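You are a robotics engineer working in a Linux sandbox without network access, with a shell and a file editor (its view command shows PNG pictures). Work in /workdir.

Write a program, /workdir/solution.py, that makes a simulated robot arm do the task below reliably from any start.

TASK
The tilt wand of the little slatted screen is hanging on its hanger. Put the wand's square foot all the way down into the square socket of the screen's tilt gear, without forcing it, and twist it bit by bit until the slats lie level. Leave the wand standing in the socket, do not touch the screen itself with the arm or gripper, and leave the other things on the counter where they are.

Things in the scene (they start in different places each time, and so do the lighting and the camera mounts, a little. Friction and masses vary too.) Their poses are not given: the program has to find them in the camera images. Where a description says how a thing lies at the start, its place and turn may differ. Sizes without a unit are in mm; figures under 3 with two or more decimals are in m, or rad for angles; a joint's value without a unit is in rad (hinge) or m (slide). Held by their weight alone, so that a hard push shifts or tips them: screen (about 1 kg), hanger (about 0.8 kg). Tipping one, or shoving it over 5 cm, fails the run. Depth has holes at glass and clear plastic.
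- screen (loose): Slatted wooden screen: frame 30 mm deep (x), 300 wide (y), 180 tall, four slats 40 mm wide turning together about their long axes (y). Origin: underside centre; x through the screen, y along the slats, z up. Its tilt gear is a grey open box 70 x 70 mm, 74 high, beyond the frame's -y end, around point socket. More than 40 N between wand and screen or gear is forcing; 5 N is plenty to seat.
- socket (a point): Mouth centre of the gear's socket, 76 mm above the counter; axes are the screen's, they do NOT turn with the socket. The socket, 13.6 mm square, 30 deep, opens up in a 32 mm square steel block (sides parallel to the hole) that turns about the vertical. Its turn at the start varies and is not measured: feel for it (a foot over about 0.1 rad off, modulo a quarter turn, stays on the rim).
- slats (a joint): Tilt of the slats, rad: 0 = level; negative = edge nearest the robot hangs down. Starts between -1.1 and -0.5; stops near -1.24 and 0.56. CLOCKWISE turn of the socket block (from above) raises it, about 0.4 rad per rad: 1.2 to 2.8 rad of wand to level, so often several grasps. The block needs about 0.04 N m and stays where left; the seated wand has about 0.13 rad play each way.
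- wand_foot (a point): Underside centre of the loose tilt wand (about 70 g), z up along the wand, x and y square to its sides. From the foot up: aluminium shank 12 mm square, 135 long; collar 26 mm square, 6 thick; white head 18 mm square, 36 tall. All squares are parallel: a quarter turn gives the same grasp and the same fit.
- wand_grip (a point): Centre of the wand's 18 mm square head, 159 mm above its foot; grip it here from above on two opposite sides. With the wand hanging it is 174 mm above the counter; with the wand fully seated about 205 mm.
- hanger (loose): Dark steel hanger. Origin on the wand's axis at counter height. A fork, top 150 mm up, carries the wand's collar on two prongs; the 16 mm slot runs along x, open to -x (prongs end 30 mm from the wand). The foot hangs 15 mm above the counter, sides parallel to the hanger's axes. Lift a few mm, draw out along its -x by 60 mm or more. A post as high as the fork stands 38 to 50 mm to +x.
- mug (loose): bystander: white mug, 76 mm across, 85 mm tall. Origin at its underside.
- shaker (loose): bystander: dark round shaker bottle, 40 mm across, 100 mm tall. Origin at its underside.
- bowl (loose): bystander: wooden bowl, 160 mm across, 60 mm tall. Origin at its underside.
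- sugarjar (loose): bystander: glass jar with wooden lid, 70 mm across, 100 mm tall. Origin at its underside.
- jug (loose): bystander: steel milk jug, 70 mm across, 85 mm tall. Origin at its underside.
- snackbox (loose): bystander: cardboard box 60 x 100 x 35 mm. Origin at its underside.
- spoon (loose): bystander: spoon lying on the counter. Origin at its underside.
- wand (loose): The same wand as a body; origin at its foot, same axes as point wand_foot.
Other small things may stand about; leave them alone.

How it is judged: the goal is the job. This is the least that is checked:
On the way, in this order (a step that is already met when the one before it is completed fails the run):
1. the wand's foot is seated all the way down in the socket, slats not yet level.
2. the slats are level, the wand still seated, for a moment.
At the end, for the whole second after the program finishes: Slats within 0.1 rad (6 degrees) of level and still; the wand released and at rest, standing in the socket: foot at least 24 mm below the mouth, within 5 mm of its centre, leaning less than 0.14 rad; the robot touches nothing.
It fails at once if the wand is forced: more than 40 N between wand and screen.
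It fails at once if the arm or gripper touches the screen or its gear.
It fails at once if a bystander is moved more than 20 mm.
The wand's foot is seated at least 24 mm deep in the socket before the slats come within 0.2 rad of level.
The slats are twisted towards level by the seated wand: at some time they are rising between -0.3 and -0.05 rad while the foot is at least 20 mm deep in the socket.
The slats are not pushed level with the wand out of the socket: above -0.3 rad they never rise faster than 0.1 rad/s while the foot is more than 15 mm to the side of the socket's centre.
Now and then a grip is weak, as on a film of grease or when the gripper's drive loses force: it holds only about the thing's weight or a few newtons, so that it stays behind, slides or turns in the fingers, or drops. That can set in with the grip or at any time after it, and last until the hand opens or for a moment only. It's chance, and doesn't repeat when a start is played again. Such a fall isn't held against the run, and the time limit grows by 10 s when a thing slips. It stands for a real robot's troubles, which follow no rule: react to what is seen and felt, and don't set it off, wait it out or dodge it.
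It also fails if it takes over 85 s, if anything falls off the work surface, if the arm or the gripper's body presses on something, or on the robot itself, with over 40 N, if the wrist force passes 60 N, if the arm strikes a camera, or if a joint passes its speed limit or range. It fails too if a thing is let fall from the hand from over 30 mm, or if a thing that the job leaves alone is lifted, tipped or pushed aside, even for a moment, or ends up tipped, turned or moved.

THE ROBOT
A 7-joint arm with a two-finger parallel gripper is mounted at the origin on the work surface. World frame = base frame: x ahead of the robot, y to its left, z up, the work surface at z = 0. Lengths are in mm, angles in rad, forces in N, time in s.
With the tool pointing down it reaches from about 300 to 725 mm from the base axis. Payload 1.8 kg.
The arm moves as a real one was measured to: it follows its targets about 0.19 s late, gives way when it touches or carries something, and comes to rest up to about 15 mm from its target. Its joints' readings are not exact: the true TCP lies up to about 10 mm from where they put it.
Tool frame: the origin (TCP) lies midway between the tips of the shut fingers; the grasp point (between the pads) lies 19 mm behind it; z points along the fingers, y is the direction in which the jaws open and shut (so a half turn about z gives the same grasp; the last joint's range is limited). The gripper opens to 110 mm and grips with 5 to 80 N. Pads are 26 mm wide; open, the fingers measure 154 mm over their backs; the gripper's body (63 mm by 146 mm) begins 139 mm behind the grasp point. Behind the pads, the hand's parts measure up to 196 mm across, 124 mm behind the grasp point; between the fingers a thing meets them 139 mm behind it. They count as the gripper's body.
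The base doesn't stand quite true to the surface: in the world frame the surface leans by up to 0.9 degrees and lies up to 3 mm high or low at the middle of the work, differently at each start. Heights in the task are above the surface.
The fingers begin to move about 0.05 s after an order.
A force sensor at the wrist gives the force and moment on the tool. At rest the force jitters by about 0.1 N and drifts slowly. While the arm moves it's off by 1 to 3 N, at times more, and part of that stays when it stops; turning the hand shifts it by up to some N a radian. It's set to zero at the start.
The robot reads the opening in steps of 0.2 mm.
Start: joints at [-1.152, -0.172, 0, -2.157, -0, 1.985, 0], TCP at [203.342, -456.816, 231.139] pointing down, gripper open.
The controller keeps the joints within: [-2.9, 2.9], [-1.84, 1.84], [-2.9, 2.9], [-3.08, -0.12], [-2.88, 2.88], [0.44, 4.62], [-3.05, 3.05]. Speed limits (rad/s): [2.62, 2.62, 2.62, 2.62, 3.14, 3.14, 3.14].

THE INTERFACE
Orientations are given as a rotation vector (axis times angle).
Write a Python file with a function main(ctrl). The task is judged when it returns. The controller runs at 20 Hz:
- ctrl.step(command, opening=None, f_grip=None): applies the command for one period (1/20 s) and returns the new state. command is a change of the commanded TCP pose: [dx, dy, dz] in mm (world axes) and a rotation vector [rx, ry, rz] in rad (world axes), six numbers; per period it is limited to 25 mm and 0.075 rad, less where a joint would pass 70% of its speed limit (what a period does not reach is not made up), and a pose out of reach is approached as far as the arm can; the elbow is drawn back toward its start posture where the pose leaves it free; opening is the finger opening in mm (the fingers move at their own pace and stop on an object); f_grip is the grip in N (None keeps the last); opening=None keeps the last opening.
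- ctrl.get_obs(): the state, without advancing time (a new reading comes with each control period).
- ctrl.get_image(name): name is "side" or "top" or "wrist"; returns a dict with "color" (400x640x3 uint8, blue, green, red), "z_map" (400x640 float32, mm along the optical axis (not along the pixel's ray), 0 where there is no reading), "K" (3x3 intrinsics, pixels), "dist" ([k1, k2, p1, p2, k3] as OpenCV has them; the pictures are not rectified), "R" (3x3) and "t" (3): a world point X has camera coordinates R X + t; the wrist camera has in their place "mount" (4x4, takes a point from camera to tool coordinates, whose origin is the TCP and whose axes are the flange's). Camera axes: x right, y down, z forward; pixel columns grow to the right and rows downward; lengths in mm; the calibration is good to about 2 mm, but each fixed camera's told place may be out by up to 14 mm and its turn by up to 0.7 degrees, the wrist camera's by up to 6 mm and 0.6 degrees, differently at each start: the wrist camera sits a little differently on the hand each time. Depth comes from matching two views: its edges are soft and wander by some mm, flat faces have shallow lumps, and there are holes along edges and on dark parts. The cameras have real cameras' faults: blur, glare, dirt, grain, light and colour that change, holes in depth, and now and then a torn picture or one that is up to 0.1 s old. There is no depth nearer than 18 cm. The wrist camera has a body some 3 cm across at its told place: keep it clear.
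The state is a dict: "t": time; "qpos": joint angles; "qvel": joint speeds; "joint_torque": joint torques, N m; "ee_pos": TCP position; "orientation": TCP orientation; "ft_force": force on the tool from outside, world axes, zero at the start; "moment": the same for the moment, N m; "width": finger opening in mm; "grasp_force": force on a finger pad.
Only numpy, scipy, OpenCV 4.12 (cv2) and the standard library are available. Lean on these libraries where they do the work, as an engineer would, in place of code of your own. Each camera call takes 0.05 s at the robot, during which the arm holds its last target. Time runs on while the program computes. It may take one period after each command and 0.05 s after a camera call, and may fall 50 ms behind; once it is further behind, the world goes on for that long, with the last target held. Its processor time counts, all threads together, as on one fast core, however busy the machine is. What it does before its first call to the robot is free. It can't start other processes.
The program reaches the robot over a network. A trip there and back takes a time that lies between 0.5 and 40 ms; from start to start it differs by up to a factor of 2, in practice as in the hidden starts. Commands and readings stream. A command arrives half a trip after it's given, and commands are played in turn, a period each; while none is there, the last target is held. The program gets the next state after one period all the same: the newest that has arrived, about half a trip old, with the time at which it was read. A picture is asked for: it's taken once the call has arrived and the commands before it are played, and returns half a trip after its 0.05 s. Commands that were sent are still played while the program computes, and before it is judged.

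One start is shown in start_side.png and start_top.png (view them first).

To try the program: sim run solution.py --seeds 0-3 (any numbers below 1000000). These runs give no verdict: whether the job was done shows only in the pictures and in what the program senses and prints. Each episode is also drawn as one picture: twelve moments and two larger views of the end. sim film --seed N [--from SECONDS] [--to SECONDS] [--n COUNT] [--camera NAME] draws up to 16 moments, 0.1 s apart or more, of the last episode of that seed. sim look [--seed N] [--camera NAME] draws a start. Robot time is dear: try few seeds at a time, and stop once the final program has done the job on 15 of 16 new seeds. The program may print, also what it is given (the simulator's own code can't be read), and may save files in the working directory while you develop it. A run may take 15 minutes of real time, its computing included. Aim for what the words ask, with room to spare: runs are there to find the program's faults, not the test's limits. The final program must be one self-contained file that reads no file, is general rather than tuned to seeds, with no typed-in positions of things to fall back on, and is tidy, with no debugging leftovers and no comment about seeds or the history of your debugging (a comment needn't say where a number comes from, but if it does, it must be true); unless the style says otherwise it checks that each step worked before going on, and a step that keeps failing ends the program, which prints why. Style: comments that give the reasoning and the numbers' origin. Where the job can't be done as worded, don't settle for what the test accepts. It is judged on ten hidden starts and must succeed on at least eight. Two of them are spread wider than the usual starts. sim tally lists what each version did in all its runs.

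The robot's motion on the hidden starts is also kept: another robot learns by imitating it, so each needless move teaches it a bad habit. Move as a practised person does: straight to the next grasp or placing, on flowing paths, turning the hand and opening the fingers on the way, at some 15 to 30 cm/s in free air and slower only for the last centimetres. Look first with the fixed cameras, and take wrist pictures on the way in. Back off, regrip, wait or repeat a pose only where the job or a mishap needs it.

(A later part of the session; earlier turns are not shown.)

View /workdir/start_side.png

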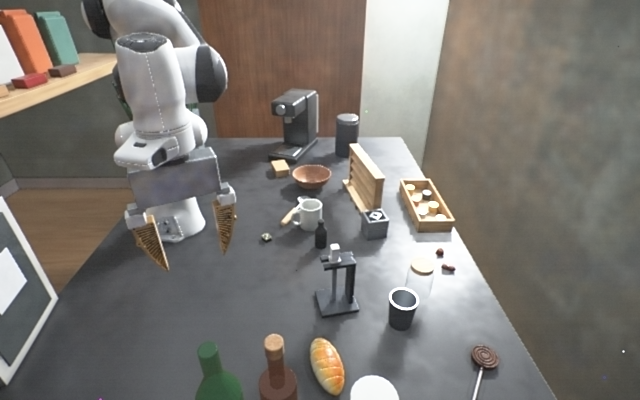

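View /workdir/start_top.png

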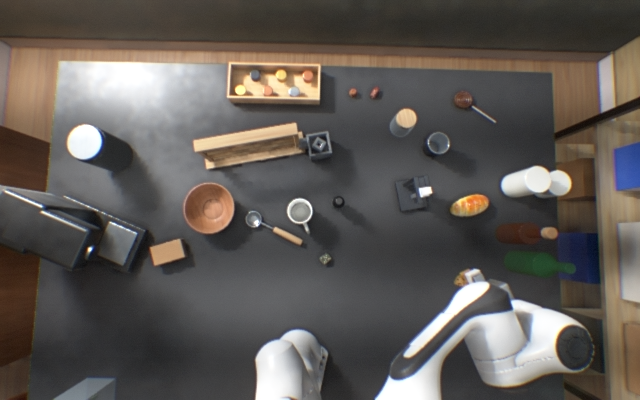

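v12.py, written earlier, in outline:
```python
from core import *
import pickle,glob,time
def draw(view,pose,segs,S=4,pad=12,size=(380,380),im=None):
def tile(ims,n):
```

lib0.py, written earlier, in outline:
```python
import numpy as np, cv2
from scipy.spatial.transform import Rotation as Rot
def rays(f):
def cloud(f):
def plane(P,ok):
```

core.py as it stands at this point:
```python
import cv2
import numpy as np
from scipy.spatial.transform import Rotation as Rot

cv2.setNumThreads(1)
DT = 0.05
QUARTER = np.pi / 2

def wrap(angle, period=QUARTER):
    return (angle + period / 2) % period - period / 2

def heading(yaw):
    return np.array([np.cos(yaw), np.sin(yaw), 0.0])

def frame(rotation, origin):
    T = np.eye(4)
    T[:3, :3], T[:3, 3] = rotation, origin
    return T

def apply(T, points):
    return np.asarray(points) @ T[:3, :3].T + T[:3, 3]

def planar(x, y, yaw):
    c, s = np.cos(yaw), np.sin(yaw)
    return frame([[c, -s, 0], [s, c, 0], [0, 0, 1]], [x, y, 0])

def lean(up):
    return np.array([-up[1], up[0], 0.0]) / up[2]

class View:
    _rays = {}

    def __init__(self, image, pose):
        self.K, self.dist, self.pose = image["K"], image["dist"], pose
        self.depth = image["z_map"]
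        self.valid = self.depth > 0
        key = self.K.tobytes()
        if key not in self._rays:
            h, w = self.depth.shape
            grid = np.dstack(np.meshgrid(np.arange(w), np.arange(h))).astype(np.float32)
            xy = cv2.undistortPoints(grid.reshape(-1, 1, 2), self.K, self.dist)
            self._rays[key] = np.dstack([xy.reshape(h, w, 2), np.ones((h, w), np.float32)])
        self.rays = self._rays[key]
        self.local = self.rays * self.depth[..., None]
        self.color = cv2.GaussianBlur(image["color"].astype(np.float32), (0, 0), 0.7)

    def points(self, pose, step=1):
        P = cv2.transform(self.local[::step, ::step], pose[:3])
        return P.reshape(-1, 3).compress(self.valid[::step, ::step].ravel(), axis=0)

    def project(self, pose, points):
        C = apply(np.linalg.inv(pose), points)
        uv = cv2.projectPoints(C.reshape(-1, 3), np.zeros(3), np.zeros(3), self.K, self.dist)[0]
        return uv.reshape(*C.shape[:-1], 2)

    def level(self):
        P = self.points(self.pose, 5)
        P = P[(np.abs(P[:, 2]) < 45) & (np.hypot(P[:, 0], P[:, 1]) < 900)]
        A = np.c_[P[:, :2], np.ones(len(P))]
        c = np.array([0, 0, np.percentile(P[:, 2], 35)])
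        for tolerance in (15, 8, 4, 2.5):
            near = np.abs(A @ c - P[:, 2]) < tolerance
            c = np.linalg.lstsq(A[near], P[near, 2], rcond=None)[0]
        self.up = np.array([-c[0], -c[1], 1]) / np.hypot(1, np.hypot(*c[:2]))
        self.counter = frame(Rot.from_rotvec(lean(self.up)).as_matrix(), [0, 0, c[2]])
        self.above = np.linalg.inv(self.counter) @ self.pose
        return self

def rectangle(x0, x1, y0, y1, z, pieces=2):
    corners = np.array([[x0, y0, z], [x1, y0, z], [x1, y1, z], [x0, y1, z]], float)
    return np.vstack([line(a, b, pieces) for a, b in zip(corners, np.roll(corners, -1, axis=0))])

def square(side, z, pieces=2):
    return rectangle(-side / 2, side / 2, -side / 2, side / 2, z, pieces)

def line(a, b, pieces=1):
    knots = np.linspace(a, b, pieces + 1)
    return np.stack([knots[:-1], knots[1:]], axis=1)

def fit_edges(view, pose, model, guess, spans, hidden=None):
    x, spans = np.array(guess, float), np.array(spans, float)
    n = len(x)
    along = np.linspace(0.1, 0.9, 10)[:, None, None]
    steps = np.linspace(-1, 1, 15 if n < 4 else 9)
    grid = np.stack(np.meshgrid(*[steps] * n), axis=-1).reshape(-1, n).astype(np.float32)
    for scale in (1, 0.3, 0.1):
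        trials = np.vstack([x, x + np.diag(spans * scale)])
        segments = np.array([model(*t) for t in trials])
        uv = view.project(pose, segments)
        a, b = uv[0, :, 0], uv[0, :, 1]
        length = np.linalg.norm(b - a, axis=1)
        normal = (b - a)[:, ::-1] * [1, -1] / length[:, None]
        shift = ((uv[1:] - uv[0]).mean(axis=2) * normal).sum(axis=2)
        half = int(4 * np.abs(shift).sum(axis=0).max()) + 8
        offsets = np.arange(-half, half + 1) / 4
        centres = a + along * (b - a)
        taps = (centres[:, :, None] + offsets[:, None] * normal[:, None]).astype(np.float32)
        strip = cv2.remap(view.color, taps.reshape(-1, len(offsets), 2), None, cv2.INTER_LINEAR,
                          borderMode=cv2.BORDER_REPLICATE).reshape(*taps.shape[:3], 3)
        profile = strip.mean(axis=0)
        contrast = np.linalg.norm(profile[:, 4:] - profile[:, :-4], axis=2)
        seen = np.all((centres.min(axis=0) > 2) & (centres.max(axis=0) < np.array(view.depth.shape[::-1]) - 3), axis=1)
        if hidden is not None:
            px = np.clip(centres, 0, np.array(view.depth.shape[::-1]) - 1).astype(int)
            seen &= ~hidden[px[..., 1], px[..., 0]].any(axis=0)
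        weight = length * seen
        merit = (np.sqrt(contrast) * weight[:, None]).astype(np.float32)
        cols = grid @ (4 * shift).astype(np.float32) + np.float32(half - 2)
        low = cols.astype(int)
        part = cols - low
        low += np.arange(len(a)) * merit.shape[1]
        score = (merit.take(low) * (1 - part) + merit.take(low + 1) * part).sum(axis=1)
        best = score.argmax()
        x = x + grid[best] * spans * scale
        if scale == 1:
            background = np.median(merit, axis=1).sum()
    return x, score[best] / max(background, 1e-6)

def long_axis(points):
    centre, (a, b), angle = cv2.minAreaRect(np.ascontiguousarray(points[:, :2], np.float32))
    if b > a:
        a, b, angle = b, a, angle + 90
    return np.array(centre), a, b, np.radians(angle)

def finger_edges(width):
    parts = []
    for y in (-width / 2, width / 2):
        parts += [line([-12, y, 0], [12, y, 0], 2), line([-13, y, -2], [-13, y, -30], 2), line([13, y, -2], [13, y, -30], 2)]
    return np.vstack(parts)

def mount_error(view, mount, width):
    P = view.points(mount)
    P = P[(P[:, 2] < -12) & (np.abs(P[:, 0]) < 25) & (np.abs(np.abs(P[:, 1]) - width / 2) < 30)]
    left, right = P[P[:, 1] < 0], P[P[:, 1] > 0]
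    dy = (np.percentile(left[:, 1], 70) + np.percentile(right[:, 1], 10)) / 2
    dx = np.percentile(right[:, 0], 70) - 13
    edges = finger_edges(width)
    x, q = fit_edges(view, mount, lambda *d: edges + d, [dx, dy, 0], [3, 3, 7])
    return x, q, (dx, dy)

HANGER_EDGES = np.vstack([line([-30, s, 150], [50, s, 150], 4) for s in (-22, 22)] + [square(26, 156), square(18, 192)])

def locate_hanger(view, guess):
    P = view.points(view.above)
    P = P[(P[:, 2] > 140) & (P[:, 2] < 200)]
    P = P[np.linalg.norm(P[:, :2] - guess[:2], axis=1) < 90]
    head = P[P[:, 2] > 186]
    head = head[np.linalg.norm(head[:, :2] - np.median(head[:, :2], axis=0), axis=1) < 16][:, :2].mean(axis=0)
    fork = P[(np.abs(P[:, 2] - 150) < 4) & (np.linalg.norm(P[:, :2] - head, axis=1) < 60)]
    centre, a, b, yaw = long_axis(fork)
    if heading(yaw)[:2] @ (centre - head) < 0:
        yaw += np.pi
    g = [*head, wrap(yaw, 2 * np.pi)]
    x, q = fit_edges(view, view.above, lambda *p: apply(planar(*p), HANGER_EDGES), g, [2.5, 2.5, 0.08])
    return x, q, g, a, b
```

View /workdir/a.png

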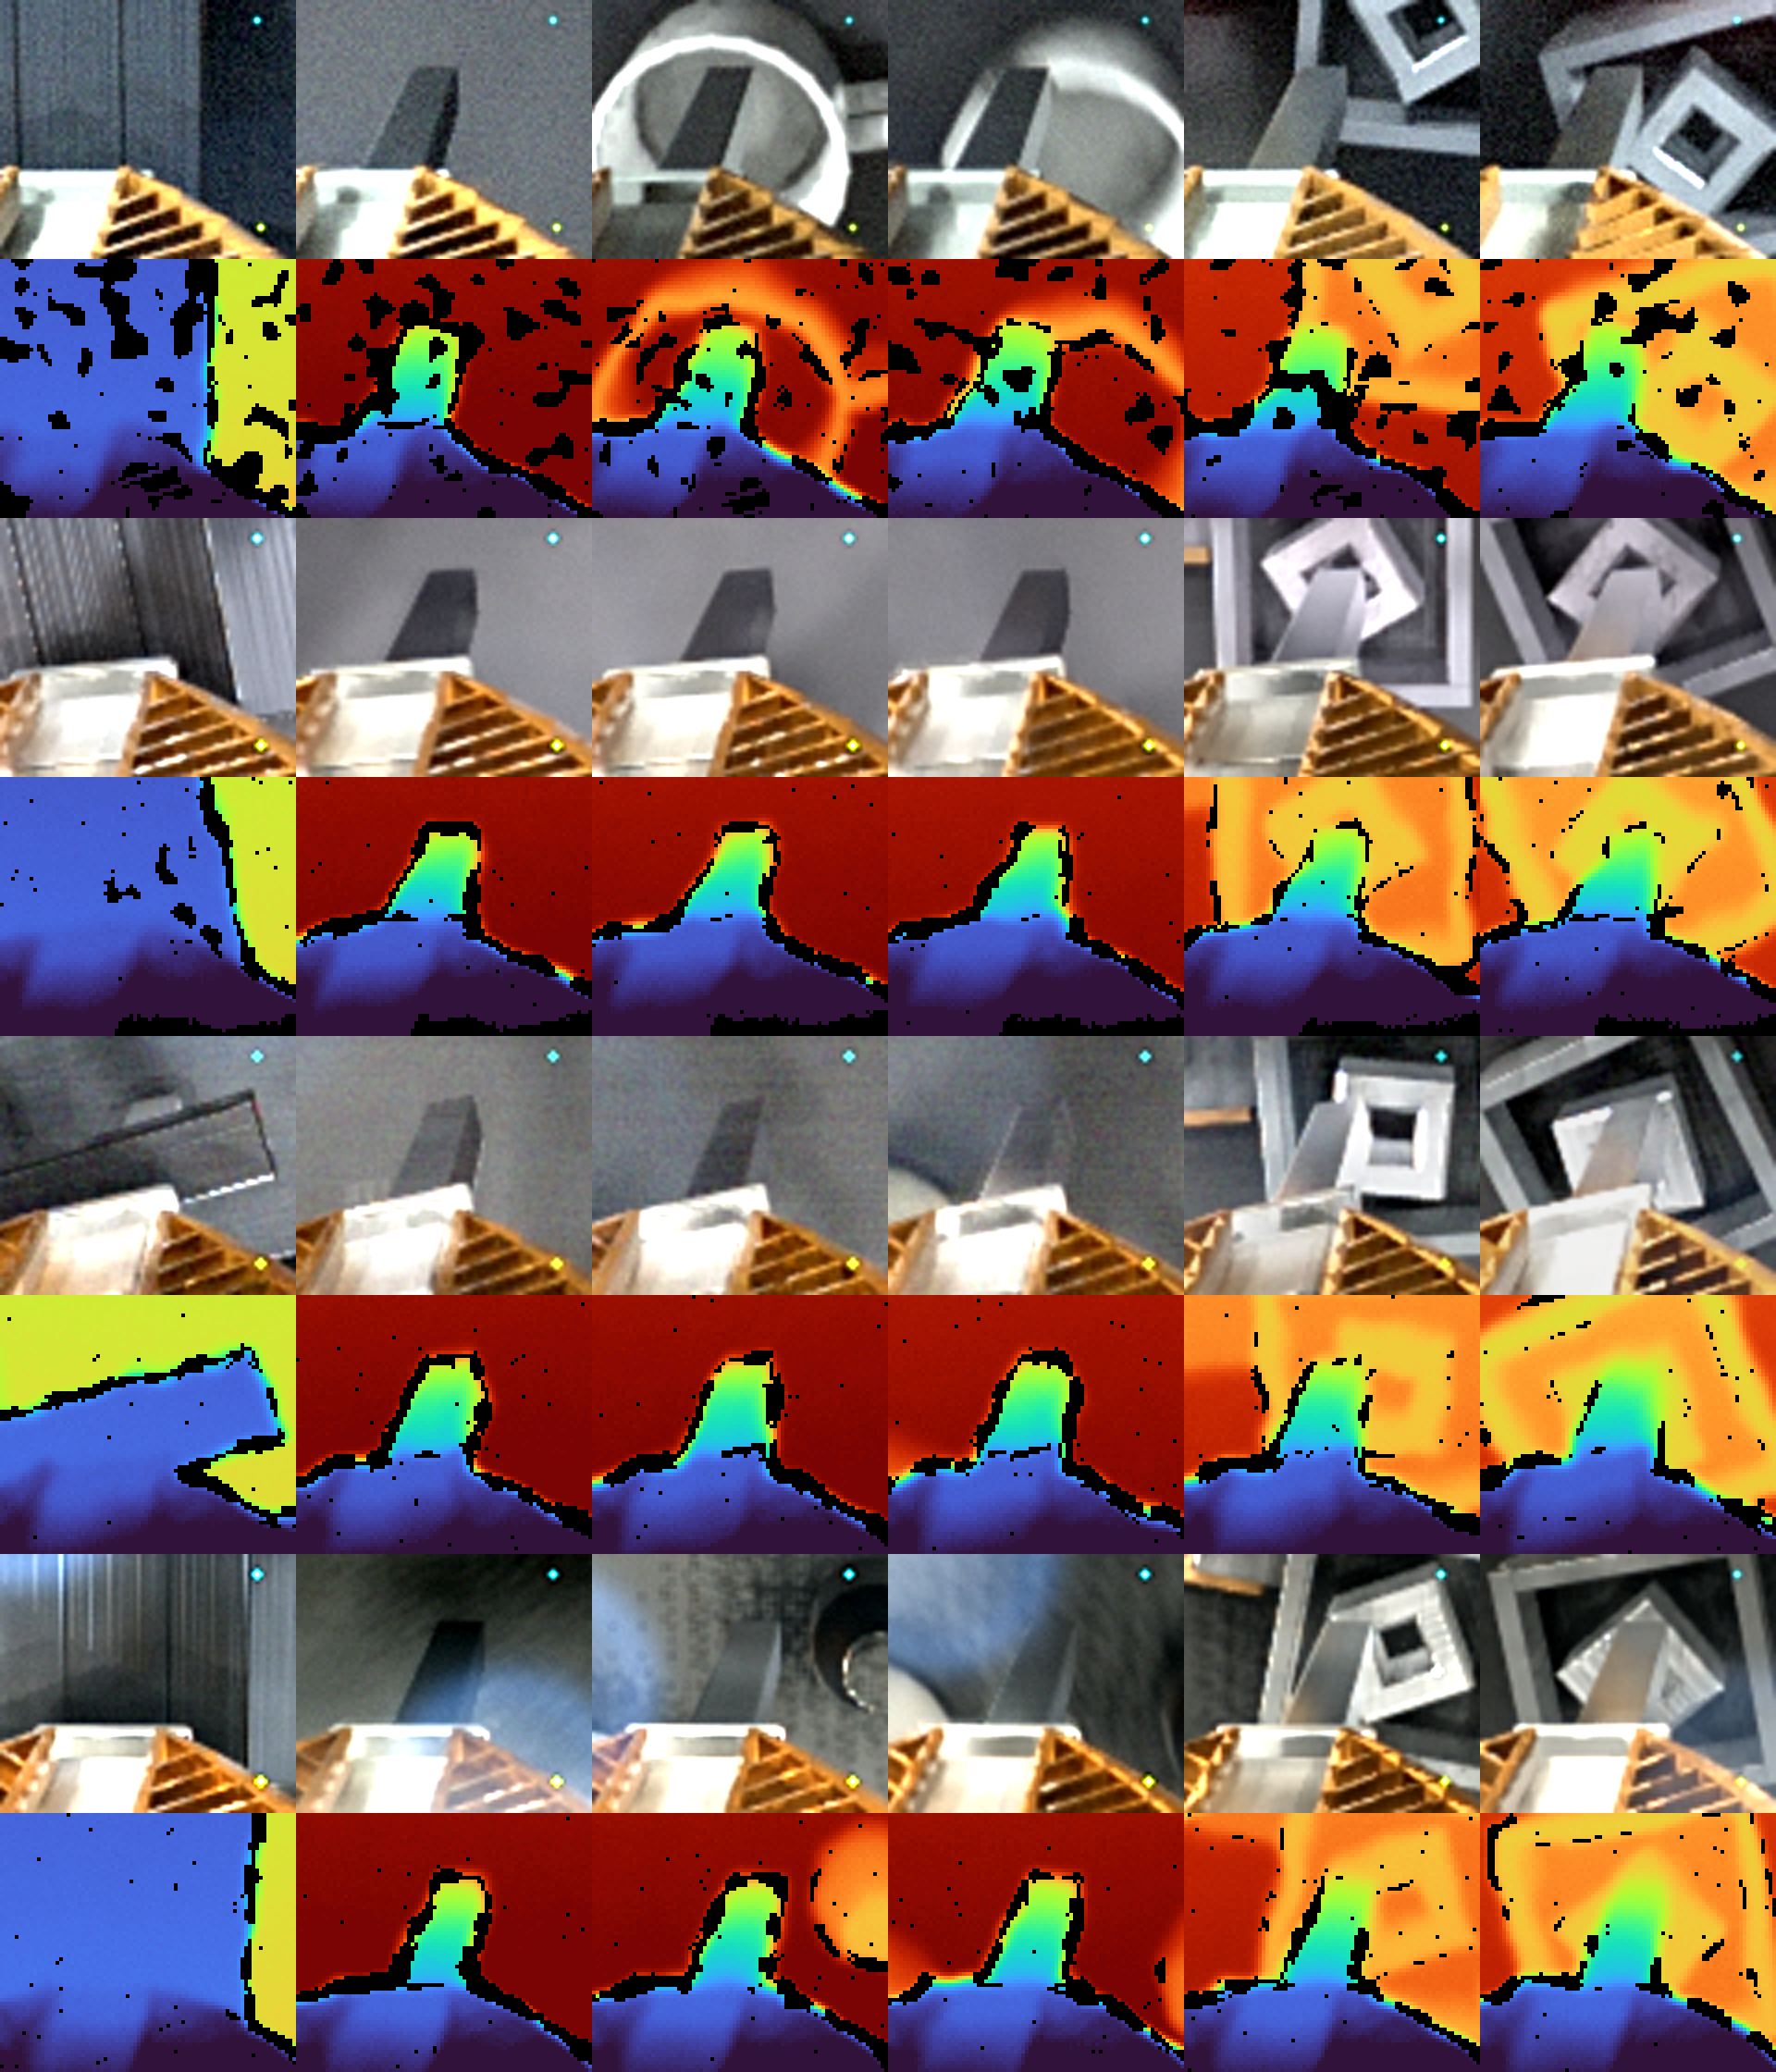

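```bash
cd /workdir; python3 - <<'E'
s=open('core.py').read()
a=s.index('def fit_edges');b=s.index('def long_axis')
s=s[:a]+'''def fit_edges(views, pose, model, guess, spans):
    view = views[0]
    x, spans = np.array(guess, float), np.array(spans, float)
    along = np.linspace(0.1, 0.9, 10)[:, None, None]
    steps = np.linspace(-1, 1, 15 if len(x) < 4 else 9)
    grid = np.stack(np.meshgrid(*[steps] * len(x)), axis=-1).reshape(-1, len(x)).astype(np.float32)
    for scale in (1, 0.3, 0.1):
        uv = view.project(pose, np.array([model(*t) for t in np.vstack([x, x + np.diag(spans * scale)])]))
        a, b = uv[0, :, 0], uv[0, :, 1]
        length = np.linalg.norm(b - a, axis=1)
        normal = (b - a)[:, ::-1] * [1, -1] / length[:, None]
        shift = ((uv[1:] - uv[0]).mean(axis=2) * normal).sum(axis=2)
        half = int(4 * np.abs(shift).sum(axis=0).max()) + 8
        offsets = np.arange(-half, half + 1) / 4
        centres = a + along * (b - a)
        taps = (centres[:, :, None] + offsets[:, None] * normal[:, None]).astype(np.float32)
        merit = 0
        for v in views:
            strip = cv2.remap(v.color, taps.reshape(-1, len(offsets), 2), None, cv2.INTER_LINEAR)
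            profile = strip.reshape(*taps.shape[:3], 3).mean(axis=0)
            merit += np.sqrt(np.linalg.norm(profile[:, 4:] - profile[:, :-4], axis=2))
        seen = cv2.remap(view.clear, centres.astype(np.float32), None, cv2.INTER_NEAREST).all(axis=0)
        merit *= (length * seen)[:, None]
        columns = grid @ (4 * shift).astype(np.float32) + np.float32(half - 2)
        low = columns.astype(int)
        part = columns - low
        low += np.arange(len(a)) * merit.shape[1]
        score = (merit.take(low) * (1 - part) + merit.take(low + 1) * part).sum(axis=1)
        x = x + grid[score.argmax()] * spans * scale
        if scale == 1:
            background = np.median(merit, axis=1).sum()
    return x, score.max() / max(background, 1e-6)

'''+s[b:]
s=s.replace("""        self.valid = self.depth > 0
""","""        self.valid = self.depth > 0
        self.clear = np.ones(self.depth.shape, np.uint8)
""").replace("""    def level(self):""","""    def hide(self, pose, corners):
        hull = cv2.convexHull(self.project(pose, corners).astype(np.int32))
        cv2.fillConvexPoly(self.clear, hull, 0)
        self.valid &= self.clear > 0

    def level(self):""").replace("fit_edges(view, mount","fit_edges([view], mount")
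s=s[:s.index('def locate_hanger')]+'''def hide_fingers(view, mount, width):
    for side in (-1, 1):
        view.hide(mount, [[x, side * (width / 2 + y), z] for x in (-16, 16)
                          for y, z in ((-2, 3), (5, 3), (26, -60), (40, -120), (-2, -120))])

def locate_hanger(view, guess):
    P = view.points(view.above, 2)
    P = P[(P[:, 2] > 140) & (P[:, 2] < 200)]
    P = P[np.linalg.norm(P[:, :2] - guess[:2], axis=1) < 100]
    head = P[P[:, 2] > 186, :2]
    head = head[np.linalg.norm(head - np.median(head, axis=0), axis=1) < 16].mean(axis=0)
    fork = P[np.abs(P[:, 2] - 150) < 4, :2] - head
    yaws = np.arange(-np.pi, np.pi, 0.03)
    x, y = fork @ [np.cos(yaws), np.sin(yaws)], np.abs(fork @ [-np.sin(yaws), np.cos(yaws)])
    inside = np.clip(np.minimum(22 - y, 40 - np.abs(x - 10)), -3, 3) - 6 * ((x < -14) & (y < 6))
    g = [*head, yaws[inside.sum(axis=0).argmax()]]
    x, q = fit_edges([view], view.above, lambda *p: apply(planar(*p), HANGER_EDGES), g, [3, 3, 0.09])
    return x, q, g

def gear_edges(x, y, block, box):
    return np.vstack([apply(planar(x, y, block), np.vstack([square(32, 76), square(13.6, 76, 1)])),
                      apply(planar(x, y, box), np.vstack([square(70, 74, 3), square(58, 74, 3)]))])

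def locate_socket(view, guess):
    P = apply(np.linalg.inv(planar(*guess)), view.points(view.above, 2))
    P = P[(np.abs(P[:, :2]) < 80).all(axis=1)]
    tops = P[(P[:, 2] > 69) & (P[:, 2] < 81), :2]
    floor = P[P[:, 2] < 55, :2]
    cells = [np.histogram2d(*Q.T, bins=80, range=[[-80, 80]] * 2)[0].astype(np.float32) for Q in (tops, floor)]
    r = np.abs(np.arange(-40, 41, 2))
    ring, radius = np.maximum.outer(r, r), np.hypot.outer(r, r)
    template = np.float32(((ring > 29) & (ring < 35)) | ((radius > 9) & (radius < 16))) - ((radius > 22) & (ring < 27)) - (ring > 37) * np.float32(0.5)
    match = cv2.matchTemplate(cells[0] - 0.5 * cells[1], template, cv2.TM_CCOEFF_NORMED)
    centre = (np.array(np.unravel_index(match.argmax(), match.shape)) - 19.5) * 2
    d = (tops - centre) @ [1, 1j]
    d = d[(np.abs(d) > 15) & (np.abs(d) < 23)]
    block = np.angle(-np.sum((d / np.abs(d)) ** 4)) / 4
    g = [*apply(planar(*guess), [*centre, 0])[:2], block + guess[2], guess[2]]
    x, q = fit_edges([view], view.above, gear_edges, g, [3, 3, 0.2, 0.07])
    return x, q, g, match.max()

def held_wand(top, collar_x, foot_x, foot_y, yaw):
    """Wand -> tool."""
    foot = np.array([foot_x, foot_y, top + 177])
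    axis = np.array([collar_x, 0, top + 36]) - foot
    return frame((Rot.from_rotvec(-lean(axis) * [-1, -1, 0]) * Rot.from_euler("xz", [np.pi, yaw])).as_matrix(), foot)

WAND_EDGES = np.vstack([line([6, -6, 0], [6, 6, 0]), line([6, -6, 0], [-6, -6, 0]),
                        line([6, 6, 0], [6, 6, 80], 3), line([6, -6, 0], [6, -6, 80], 3), line([-6, -6, 0], [-6, -6, 50], 2),
                        line([13, -12, 135], [13, 12, 135], 2)])
'''
open('core.py','w').write(s)
E
cat > v15.py <<'E'
from v12 import *
import lib0
np.set_printoptions(suppress=True,precision=3,linewidth=170)
def load(fn):
    d=pickle.load(open(fn,'rb'));f=d['ims'][1];mount=f['mount'].copy();mount[:3,3]-=mount_error(View(f,mount),mount,f['obs']['width'])[0]
    return d,mount,lib0.coarse(d['ims'][0])[0]
def view(f,mount,hide=True):
    v=View(f,hand(f['obs'])@mount)
    if hide: hide_fingers(v,mount,f['obs']['width'])
    return v.level()
if __name__=='__main__':
  A=[];B=[];C=[]
  for fn in sorted(glob.glob('data/c3_*')):
    d,mount,o=load(fn);print(fn)
    for f in d['ims'][2:4]:
        v=view(f,mount);r=locate_hanger(v,np.array(o['hanger']));print('H',r[0],round(r[1],2),np.array(r[2]))
    g=np.r_[o['gear'],o['screen'][2]]
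    for i in range(8,20):
        f=d['ims'][i];v=view(f,mount);t=time.process_time();r=locate_socket(v,g);t=time.process_time()-t
        print('S',i,r[0],round(r[1],2),np.array(r[2])-r[0],round(r[3],2),'dpos',f['obs']['ee_pos']-f['before']['ee_pos'],round(t,3))
        if i in(9,11,12,16,18,19):B.append(draw(v,v.above,gear_edges(*r[0]),size=(320,320),im=v.color*(.6+.4*v.clear[...,None])))
    vs=[View(f,mount) for f in d['ims'][6:20]]
    tops=[]
    for v in vs:
        P=v.points(mount);P=P[(np.abs(P[:,0])<6)&(np.abs(P[:,1])<5)&(P[:,2]<20)];tops.append(np.median(P[:,2]))
    print('tops',np.array(tops));top=np.median(tops);m=lambda *p:apply(held_wand(top,*p),WAND_EDGES)
    for k in([0],[1],[2],[3],[4],[5],[6],[7],[8],[10],[12],[0,1,2,3],range(8)):
        r=fit_edges([vs[i] for i in k],mount,m,[0,0,0,0],[3,5,4,.25]);print('W',list(k),r[0],round(r[1],2))
    C+=[draw(vs[i],mount,m(*r[0]),size=(320,320)) for i in(0,1,5,7,10,12)]
  cv2.imwrite('a.png',tile(B,6));cv2.imwrite('b.png',tile(C,6))
E
python3 v15.py
```

View /workdir/a.png

View /workdir/b.png

```text
data/c3_09479.pkl
H [ 558.195 -305.497   -0.138] 2.24 [ 557.767 -306.482   -0.142]
H [ 554.692 -308.014   -0.159] 3.31 [ 555.378 -308.828   -0.172]
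S 8 [652.338 -43.62    0.447  -0.145] 1.9 [0.    1.5   0.    0.081] 0.44 dpos [ 1.751 19.733 -0.818] 0.036
S 9 [649.077 -50.499   0.502  -0.107] 2.7 [ 0.75   0.525 -0.03   0.042] 0.51 dpos [0.167 3.942 0.367] 0.03
S 10 [649.077 -50.499   0.505  -0.1  ] 2.93 [ 0.75   0.525 -0.035  0.035] 0.49 dpos [-0.046  0.115 -0.123] 0.029
S 11 [649.077 -49.974   0.51   -0.1  ] 2.77 [ 0.75   0.    -0.1    0.035] 0.51 dpos [0.106 1.042 0.129] 0.026
S 12 [648.377 -51.466   0.485  -0.098] 2.84 [-0.675 -0.375  0.05   0.033] 0.47 dpos [ 0.202 -0.694 -1.312] 0.031
S 13 [666.392 -40.148   0.584  -0.047] 1.34 [-1.95  -0.75   0.035 -0.018] 0.58 dpos [19.892  0.037 -2.358] 0.031
S 14 [660.514 -45.578   0.568  -0.051] 1.57 [-0.45  -1.05  -0.05  -0.014] 0.64 dpos [12.32   0.323 -0.26 ] 0.03
S 15 [648.485 -47.625   0.508  -0.1  ] 2.24 [-0.525 -0.225  0.015  0.035] 0.56 dpos [ 0.035 -0.137  0.001] 0.031
S 16 [648.485 -46.875   0.516  -0.1  ] 2.22 [-0.525 -0.975  0.035  0.035] 0.54 dpos [-0.145  0.28   0.049] 0.032
S 17 [648.806 -48.796   0.513  -0.1  ] 2.39 [-0.975 -1.05   0.05   0.035] 0.44 dpos [ 0.056 -0.751 -0.154] 0.033
S 18 [648.71  -46.575   0.509  -0.1  ] 2.43 [-0.75  -1.275 -0.03   0.035] 0.44 dpos [0.02  1.104 0.008] 0.03
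S 19 [648.585 -45.758   0.51   -0.1  ] 2.56 [ 1.5   -0.225 -0.085  0.035] 0.4 dpos [ 0.106  0.188 -0.088] 0.028
tops [-32.037 -32.228 -31.831 -31.824 -32.083 -31.744 -32.05  -32.14  -32.072 -32.087 -31.776 -31.965 -32.048 -31.883]
W [0] [-3.225 -3.    -0.7   -0.056] 4.02
W [1] [-2.925 -3.125 -0.5    0.013] 4.8
W [2] [-3.075 -2.875 -1.2   -0.056] 3.79
W [3] [-3.    -3.125 -0.5    0.   ] 2.76
W [4] [-3.15 -3.25 -0.2  -0.05] 3.02
W [5] [-1.95   4.75  -0.9    0.281] 2.6
W [6] [-3.    -2.875 -0.4    0.   ] 1.99
W [7] [-2.85 -4.   -1.1   0.  ] 3.14
W [8] [-2.85  -3.125 -1.1    0.   ] 4.0
W [10] [-2.925 -3.    -0.6   -0.006] 3.69
W [12] [-3.   0.  -0.5  0. ] 2.83
W [0, 1, 2, 3] [-3.    -3.    -0.6   -0.019] 3.81
W [0, 1, 2, 3, 4, 5, 6, 7] [-3.    -3.    -0.4   -0.019] 3.05
data/c3_34884.pkl
H [ 406.33  -351.218   -0.737] 2.46 [ 406.459 -352.375   -0.712]
H [ 405.284 -352.365   -0.724] 3.24 [ 406.312 -353.95    -0.742]
S 8 [ 640.619 -193.207    0.527    0.008] 1.75 [ 0.525  0.975 -0.03   0.005] 0.47 dpos [11.331  5.8    0.539] 0.027
S 9 [ 635.396 -196.037    0.538    0.003] 2.72 [-0.225  1.725  0.02   0.011] 0.49 dpos [ 3.072  1.017 -0.453] 0.029
S 10 [ 634.223 -196.086    0.527    0.003] 2.92 [ 0.975 -0.225  0.05   0.011] 0.52 dpos [0.244 0.282 0.141] 0.029
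S 11 [ 634.196 -196.037    0.54     0.003] 2.93 [ 0.975  1.725 -0.03   0.011] 0.5 dpos [0.247 0.329 0.142] 0.032
S 12 [ 633.698 -196.836    0.53     0.006] 2.89 [1.5   0.525 0.08  0.007] 0.43 dpos [ 0.654 -0.296 -1.686] 0.037
S 13 [ 646.065 -188.178    0.582    0.066] 1.47 [-0.975  0.    -0.015 -0.053] 0.57 dpos [21.362  0.637 -2.241] 0.028
S 14 [ 640.694 -191.482    0.558    0.043] 1.63 [ 0.45 -0.75  0.   -0.03] 0.62 dpos [13.523  1.612 -0.009] 0.034
S 15 [ 633.895 -192.563    0.504    0.006] 2.42 [-0.75   0.225  0.05   0.007] 0.54 dpos [0.035 0.088 0.01 ] 0.03
S 16 [ 633.67  -192.863    0.515    0.013] 2.26 [-0.525  0.525  0.065  0.   ] 0.52 dpos [-0.123 -0.198  0.061] 0.026
S 17 [ 633.247 -193.288    0.548    0.003] 2.12 [-0.075 -1.05  -0.005  0.011] 0.55 dpos [0.167 0.311 0.011] 0.027
S 18 [ 633.172 -194.038    0.538    0.006] 2.19 [ 0.    -0.3   -0.055  0.007] 0.53 dpos [-0.067 -0.392 -0.032] 0.029
S 19 [ 632.92  -192.563    0.535    0.008] 2.26 [0.225 0.225 0.015 0.005] 0.44 dpos [ 0.03  -0.271 -0.196] 0.031
tops [-30.947 -30.986 -31.001 -31.012 -30.964 -31.038 -31.094 -30.954 -31.004 -30.974 -30.944 -30.943 -31.09  -31.084]
W [0] [-1.2   -2.     0.3   -0.088] 3.68
W [1] [-1.125 -2.     0.4   -0.075] 4.16
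W [2] [-1.05  -1.875  0.5   -0.081] 3.72
W [3] [-1.125 -1.75   0.5   -0.069] 4.18
W [4] [-1.125 -1.875  0.5   -0.069] 4.32
W [5] [-1.125 -1.875  0.5   -0.069] 4.28
W [6] [-1.125 -1.75   0.5   -0.075] 3.51
W [7] [-1.125 -2.125  0.6   -0.081] 3.79
W [8] [-3.     1.75  -2.     0.212] 2.71
W [10] [-1.275 -1.625  0.6   -0.081] 2.41
W [12] [-0.975 -1.375  0.6   -0.081] 2.76
W [0, 1, 2, 3] [-1.2   -1.75   0.5   -0.081] 4.08
W [0, 1, 2, 3, 4, 5, 6, 7] [-1.2   -1.875  0.5   -0.081] 4.05
data/c3_37867.pkl
H [ 534.908 -351.417   -0.061] 2.87 [ 533.065 -353.003   -0.052]
H [ 529.634 -353.369   -0.052] 4.08 [ 529.205 -355.211   -0.052]
S 8 [617.916 -23.833   0.032   0.131] 1.74 [ 2.475 -3.075 -0.03  -0.045] 0.39 dpos [ 3.154 19.432 -0.791] 0.033
S 9 [621.132 -45.859  -0.077   0.079] 1.88 [ 0.975 -0.975 -0.03   0.007] 0.49 dpos [0.637 3.64  0.389] 0.03
S 10 [620.854 -49.502  -0.09    0.065] 2.75 [1.425 0.675 0.01  0.021] 0.49 dpos [-0.185 -0.174 -0.004] 0.032
S 11 [621.304 -48.602  -0.098   0.068] 2.58 [ 0.975 -0.225  0.05   0.018] 0.51 dpos [0.203 1.256 0.033] 0.032
S 12 [620.779 -50.102  -0.093   0.068] 2.76 [ 1.5    1.275 -0.035  0.018] 0.44 dpos [ 0.595 -0.548 -1.425] 0.03
S 13 [633.773 -39.602   0.036   0.137] 1.26 [-0.225 -0.225 -0.08  -0.051] 0.62 dpos [18.592  1.91  -2.527] 0.029
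S 14 [630.239 -43.502  -0.047   0.107] 1.73 [-2.325 -0.825  0.04  -0.021] 0.61 dpos [11.769  1.866 -0.636] 0.027
S 15 [619.9   -45.335  -0.103   0.065] 2.6 [-1.95   0.15   0.03   0.021] 0.49 dpos [0.051 0.01  0.014] 0.028
S 16 [619.793 -45.463  -0.096   0.065] 2.29 [ 0.15   0.45  -0.04   0.021] 0.51 dpos [-0.068 -0.188  0.036] 0.032
S 17 [618.272 -46.427  -0.092   0.068] 2.32 [-0.15  -0.75  -0.095  0.018] 0.49 dpos [ 0.018 -0.248 -0.001] 0.028
S 18 [618.122 -46.652  -0.095   0.068] 2.29 [ 0.    -0.525 -0.11   0.018] 0.48 dpos [-0.024 -0.433 -0.029] 0.032
S 19 [620.211 -44.542  -0.091   0.068] 2.61 [ 1.725 -0.3   -0.015  0.018] 0.44 dpos [ 0.122  0.17  -0.105] 0.029
tops [-30.431 -30.553 -30.573 -30.516 -30.526 -30.47  -30.573 -30.557 -30.5   -30.482 -30.489 -30.447 -30.467 -30.565]
W [0] [-0.75  -0.75  -0.8   -0.163] 2.35
W [1] [-0.6   -1.    -0.9   -0.206] 3.04
W [2] [-0.675 -1.25  -0.7   -0.225] 2.54
W [3] [-0.6   -1.75  -1.1   -0.219] 2.62
W [4] [-0.525 -0.875 -0.4   -0.225] 2.49
W [5] [-0.525 -2.    -1.4   -0.212] 2.4
W [6] [-0.525 -1.25  -0.6   -0.225] 2.52
W [7] [-0.675  1.5   -0.7   -0.206] 1.94
W [8] [-0.75  -0.875 -0.7   -0.206] 2.25
W [10] [-0.825  6.125  0.6   -0.212] 2.39
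W [12] [-0.45   3.75   1.3   -0.231] 2.54
W [0, 1, 2, 3] [-0.6   -1.125 -0.8   -0.219] 2.66
W [0, 1, 2, 3, 4, 5, 6, 7] [-0.6   -1.125 -0.8   -0.219] 2.53
data/c3_50347.pkl
H [ 415.793 -415.857   -1.058] 3.09 [ 413.65  -418.172   -1.042]
H [ 412.799 -416.259   -1.046] 3.76 [ 412.97  -417.931   -1.072]
S 8 [ 611.992 -132.267    0.333   -0.193] 1.65 [ 0.225 -0.75   0.     0.024] 0.43 dpos [ 6.688 16.928 -0.373] 0.032
S 9 [ 608.38  -140.794    0.332   -0.198] 2.3 [0.525 0.225 0.015 0.03 ] 0.54 dpos [ 2.514  4.114 -0.108] 0.033
S 10 [ 607.07  -142.541    0.324   -0.193] 2.83 [1.5   0.    0.    0.024] 0.53 dpos [ 0.048  0.163 -0.105] 0.034
S 11 [ 607.295 -143.066    0.335   -0.193] 2.88 [1.275 0.525 0.085 0.024] 0.52 dpos [0.091 0.351 0.154] 0.032
S 12 [ 607.035 -143.913    0.333   -0.196] 2.69 [ 1.2   -0.6   -0.05   0.028] 0.46 dpos [ 0.793 -0.441 -1.517] 0.033
S 13 [ 622.266 -135.615    0.399   -0.128] 1.38 [-0.525 -1.05   0.04  -0.04 ] 0.63 dpos [19.501 -1.644 -1.96 ] 0.029
S 14 [ 618.102 -138.963    0.359   -0.14 ] 1.64 [-0.975 -0.975  0.015 -0.028] 0.62 dpos [12.404 -0.533 -0.139] 0.029
S 15 [ 609.09  -139.047    0.316   -0.193] 2.27 [0.15  0.45  0.03  0.024] 0.5 dpos [ 0.004 -0.055 -0.135] 0.029
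S 16 [ 609.015 -139.122    0.304   -0.198] 2.21 [0.225 0.525 0.015 0.03 ] 0.5 dpos [-0.222 -0.194 -0.059] 0.028
S 17 [ 610.515 -138.597    0.333   -0.191] 2.26 [-1.275  0.     0.08   0.023] 0.44 dpos [-0.048 -0.697 -0.024] 0.028
S 18 [ 610.515 -137.622    0.345   -0.191] 2.38 [-1.275 -0.975  0.035  0.023] 0.47 dpos [ 0.011  0.04  -0.022] 0.028
S 19 [ 606.99  -137.847    0.335   -0.196] 2.43 [ 2.25  -0.75   0.05   0.028] 0.42 dpos [ 0.184  0.686 -0.107] 0.03
tops [-31.037 -31.14  -31.198 -31.093 -31.216 -31.096 -31.225 -31.209 -31.128 -31.129 -31.053 -31.172 -31.178 -31.136]
W [0] [-2.25 -2.    0.8   0.  ] 2.43
W [1] [-2.25  -2.125  0.7    0.   ] 3.02
W [2] [-2.25  -0.375  0.9    0.   ] 3.66
W [3] [-2.25  0.    1.    0.  ] 3.43
W [4] [-2.25 -3.    0.7   0.  ] 3.71
W [5] [-2.25 -3.    0.8   0.  ] 3.87
W [6] [-2.25  -2.125  1.     0.   ] 2.66
W [7] [-2.25  0.    1.    0.  ] 2.47
W [8] [-3.6   -2.125 -1.4    0.219] 3.07
W [10] [-3.6   -2.25  -1.6    0.219] 2.86
W [12] [-2.25   2.875  2.     0.   ] 2.66
W [0, 1, 2, 3] [-2.25 -2.    0.7   0.  ] 3.25
W [0, 1, 2, 3, 4, 5, 6, 7] [-2.25 -2.    0.7   0.  ] 3.29
```

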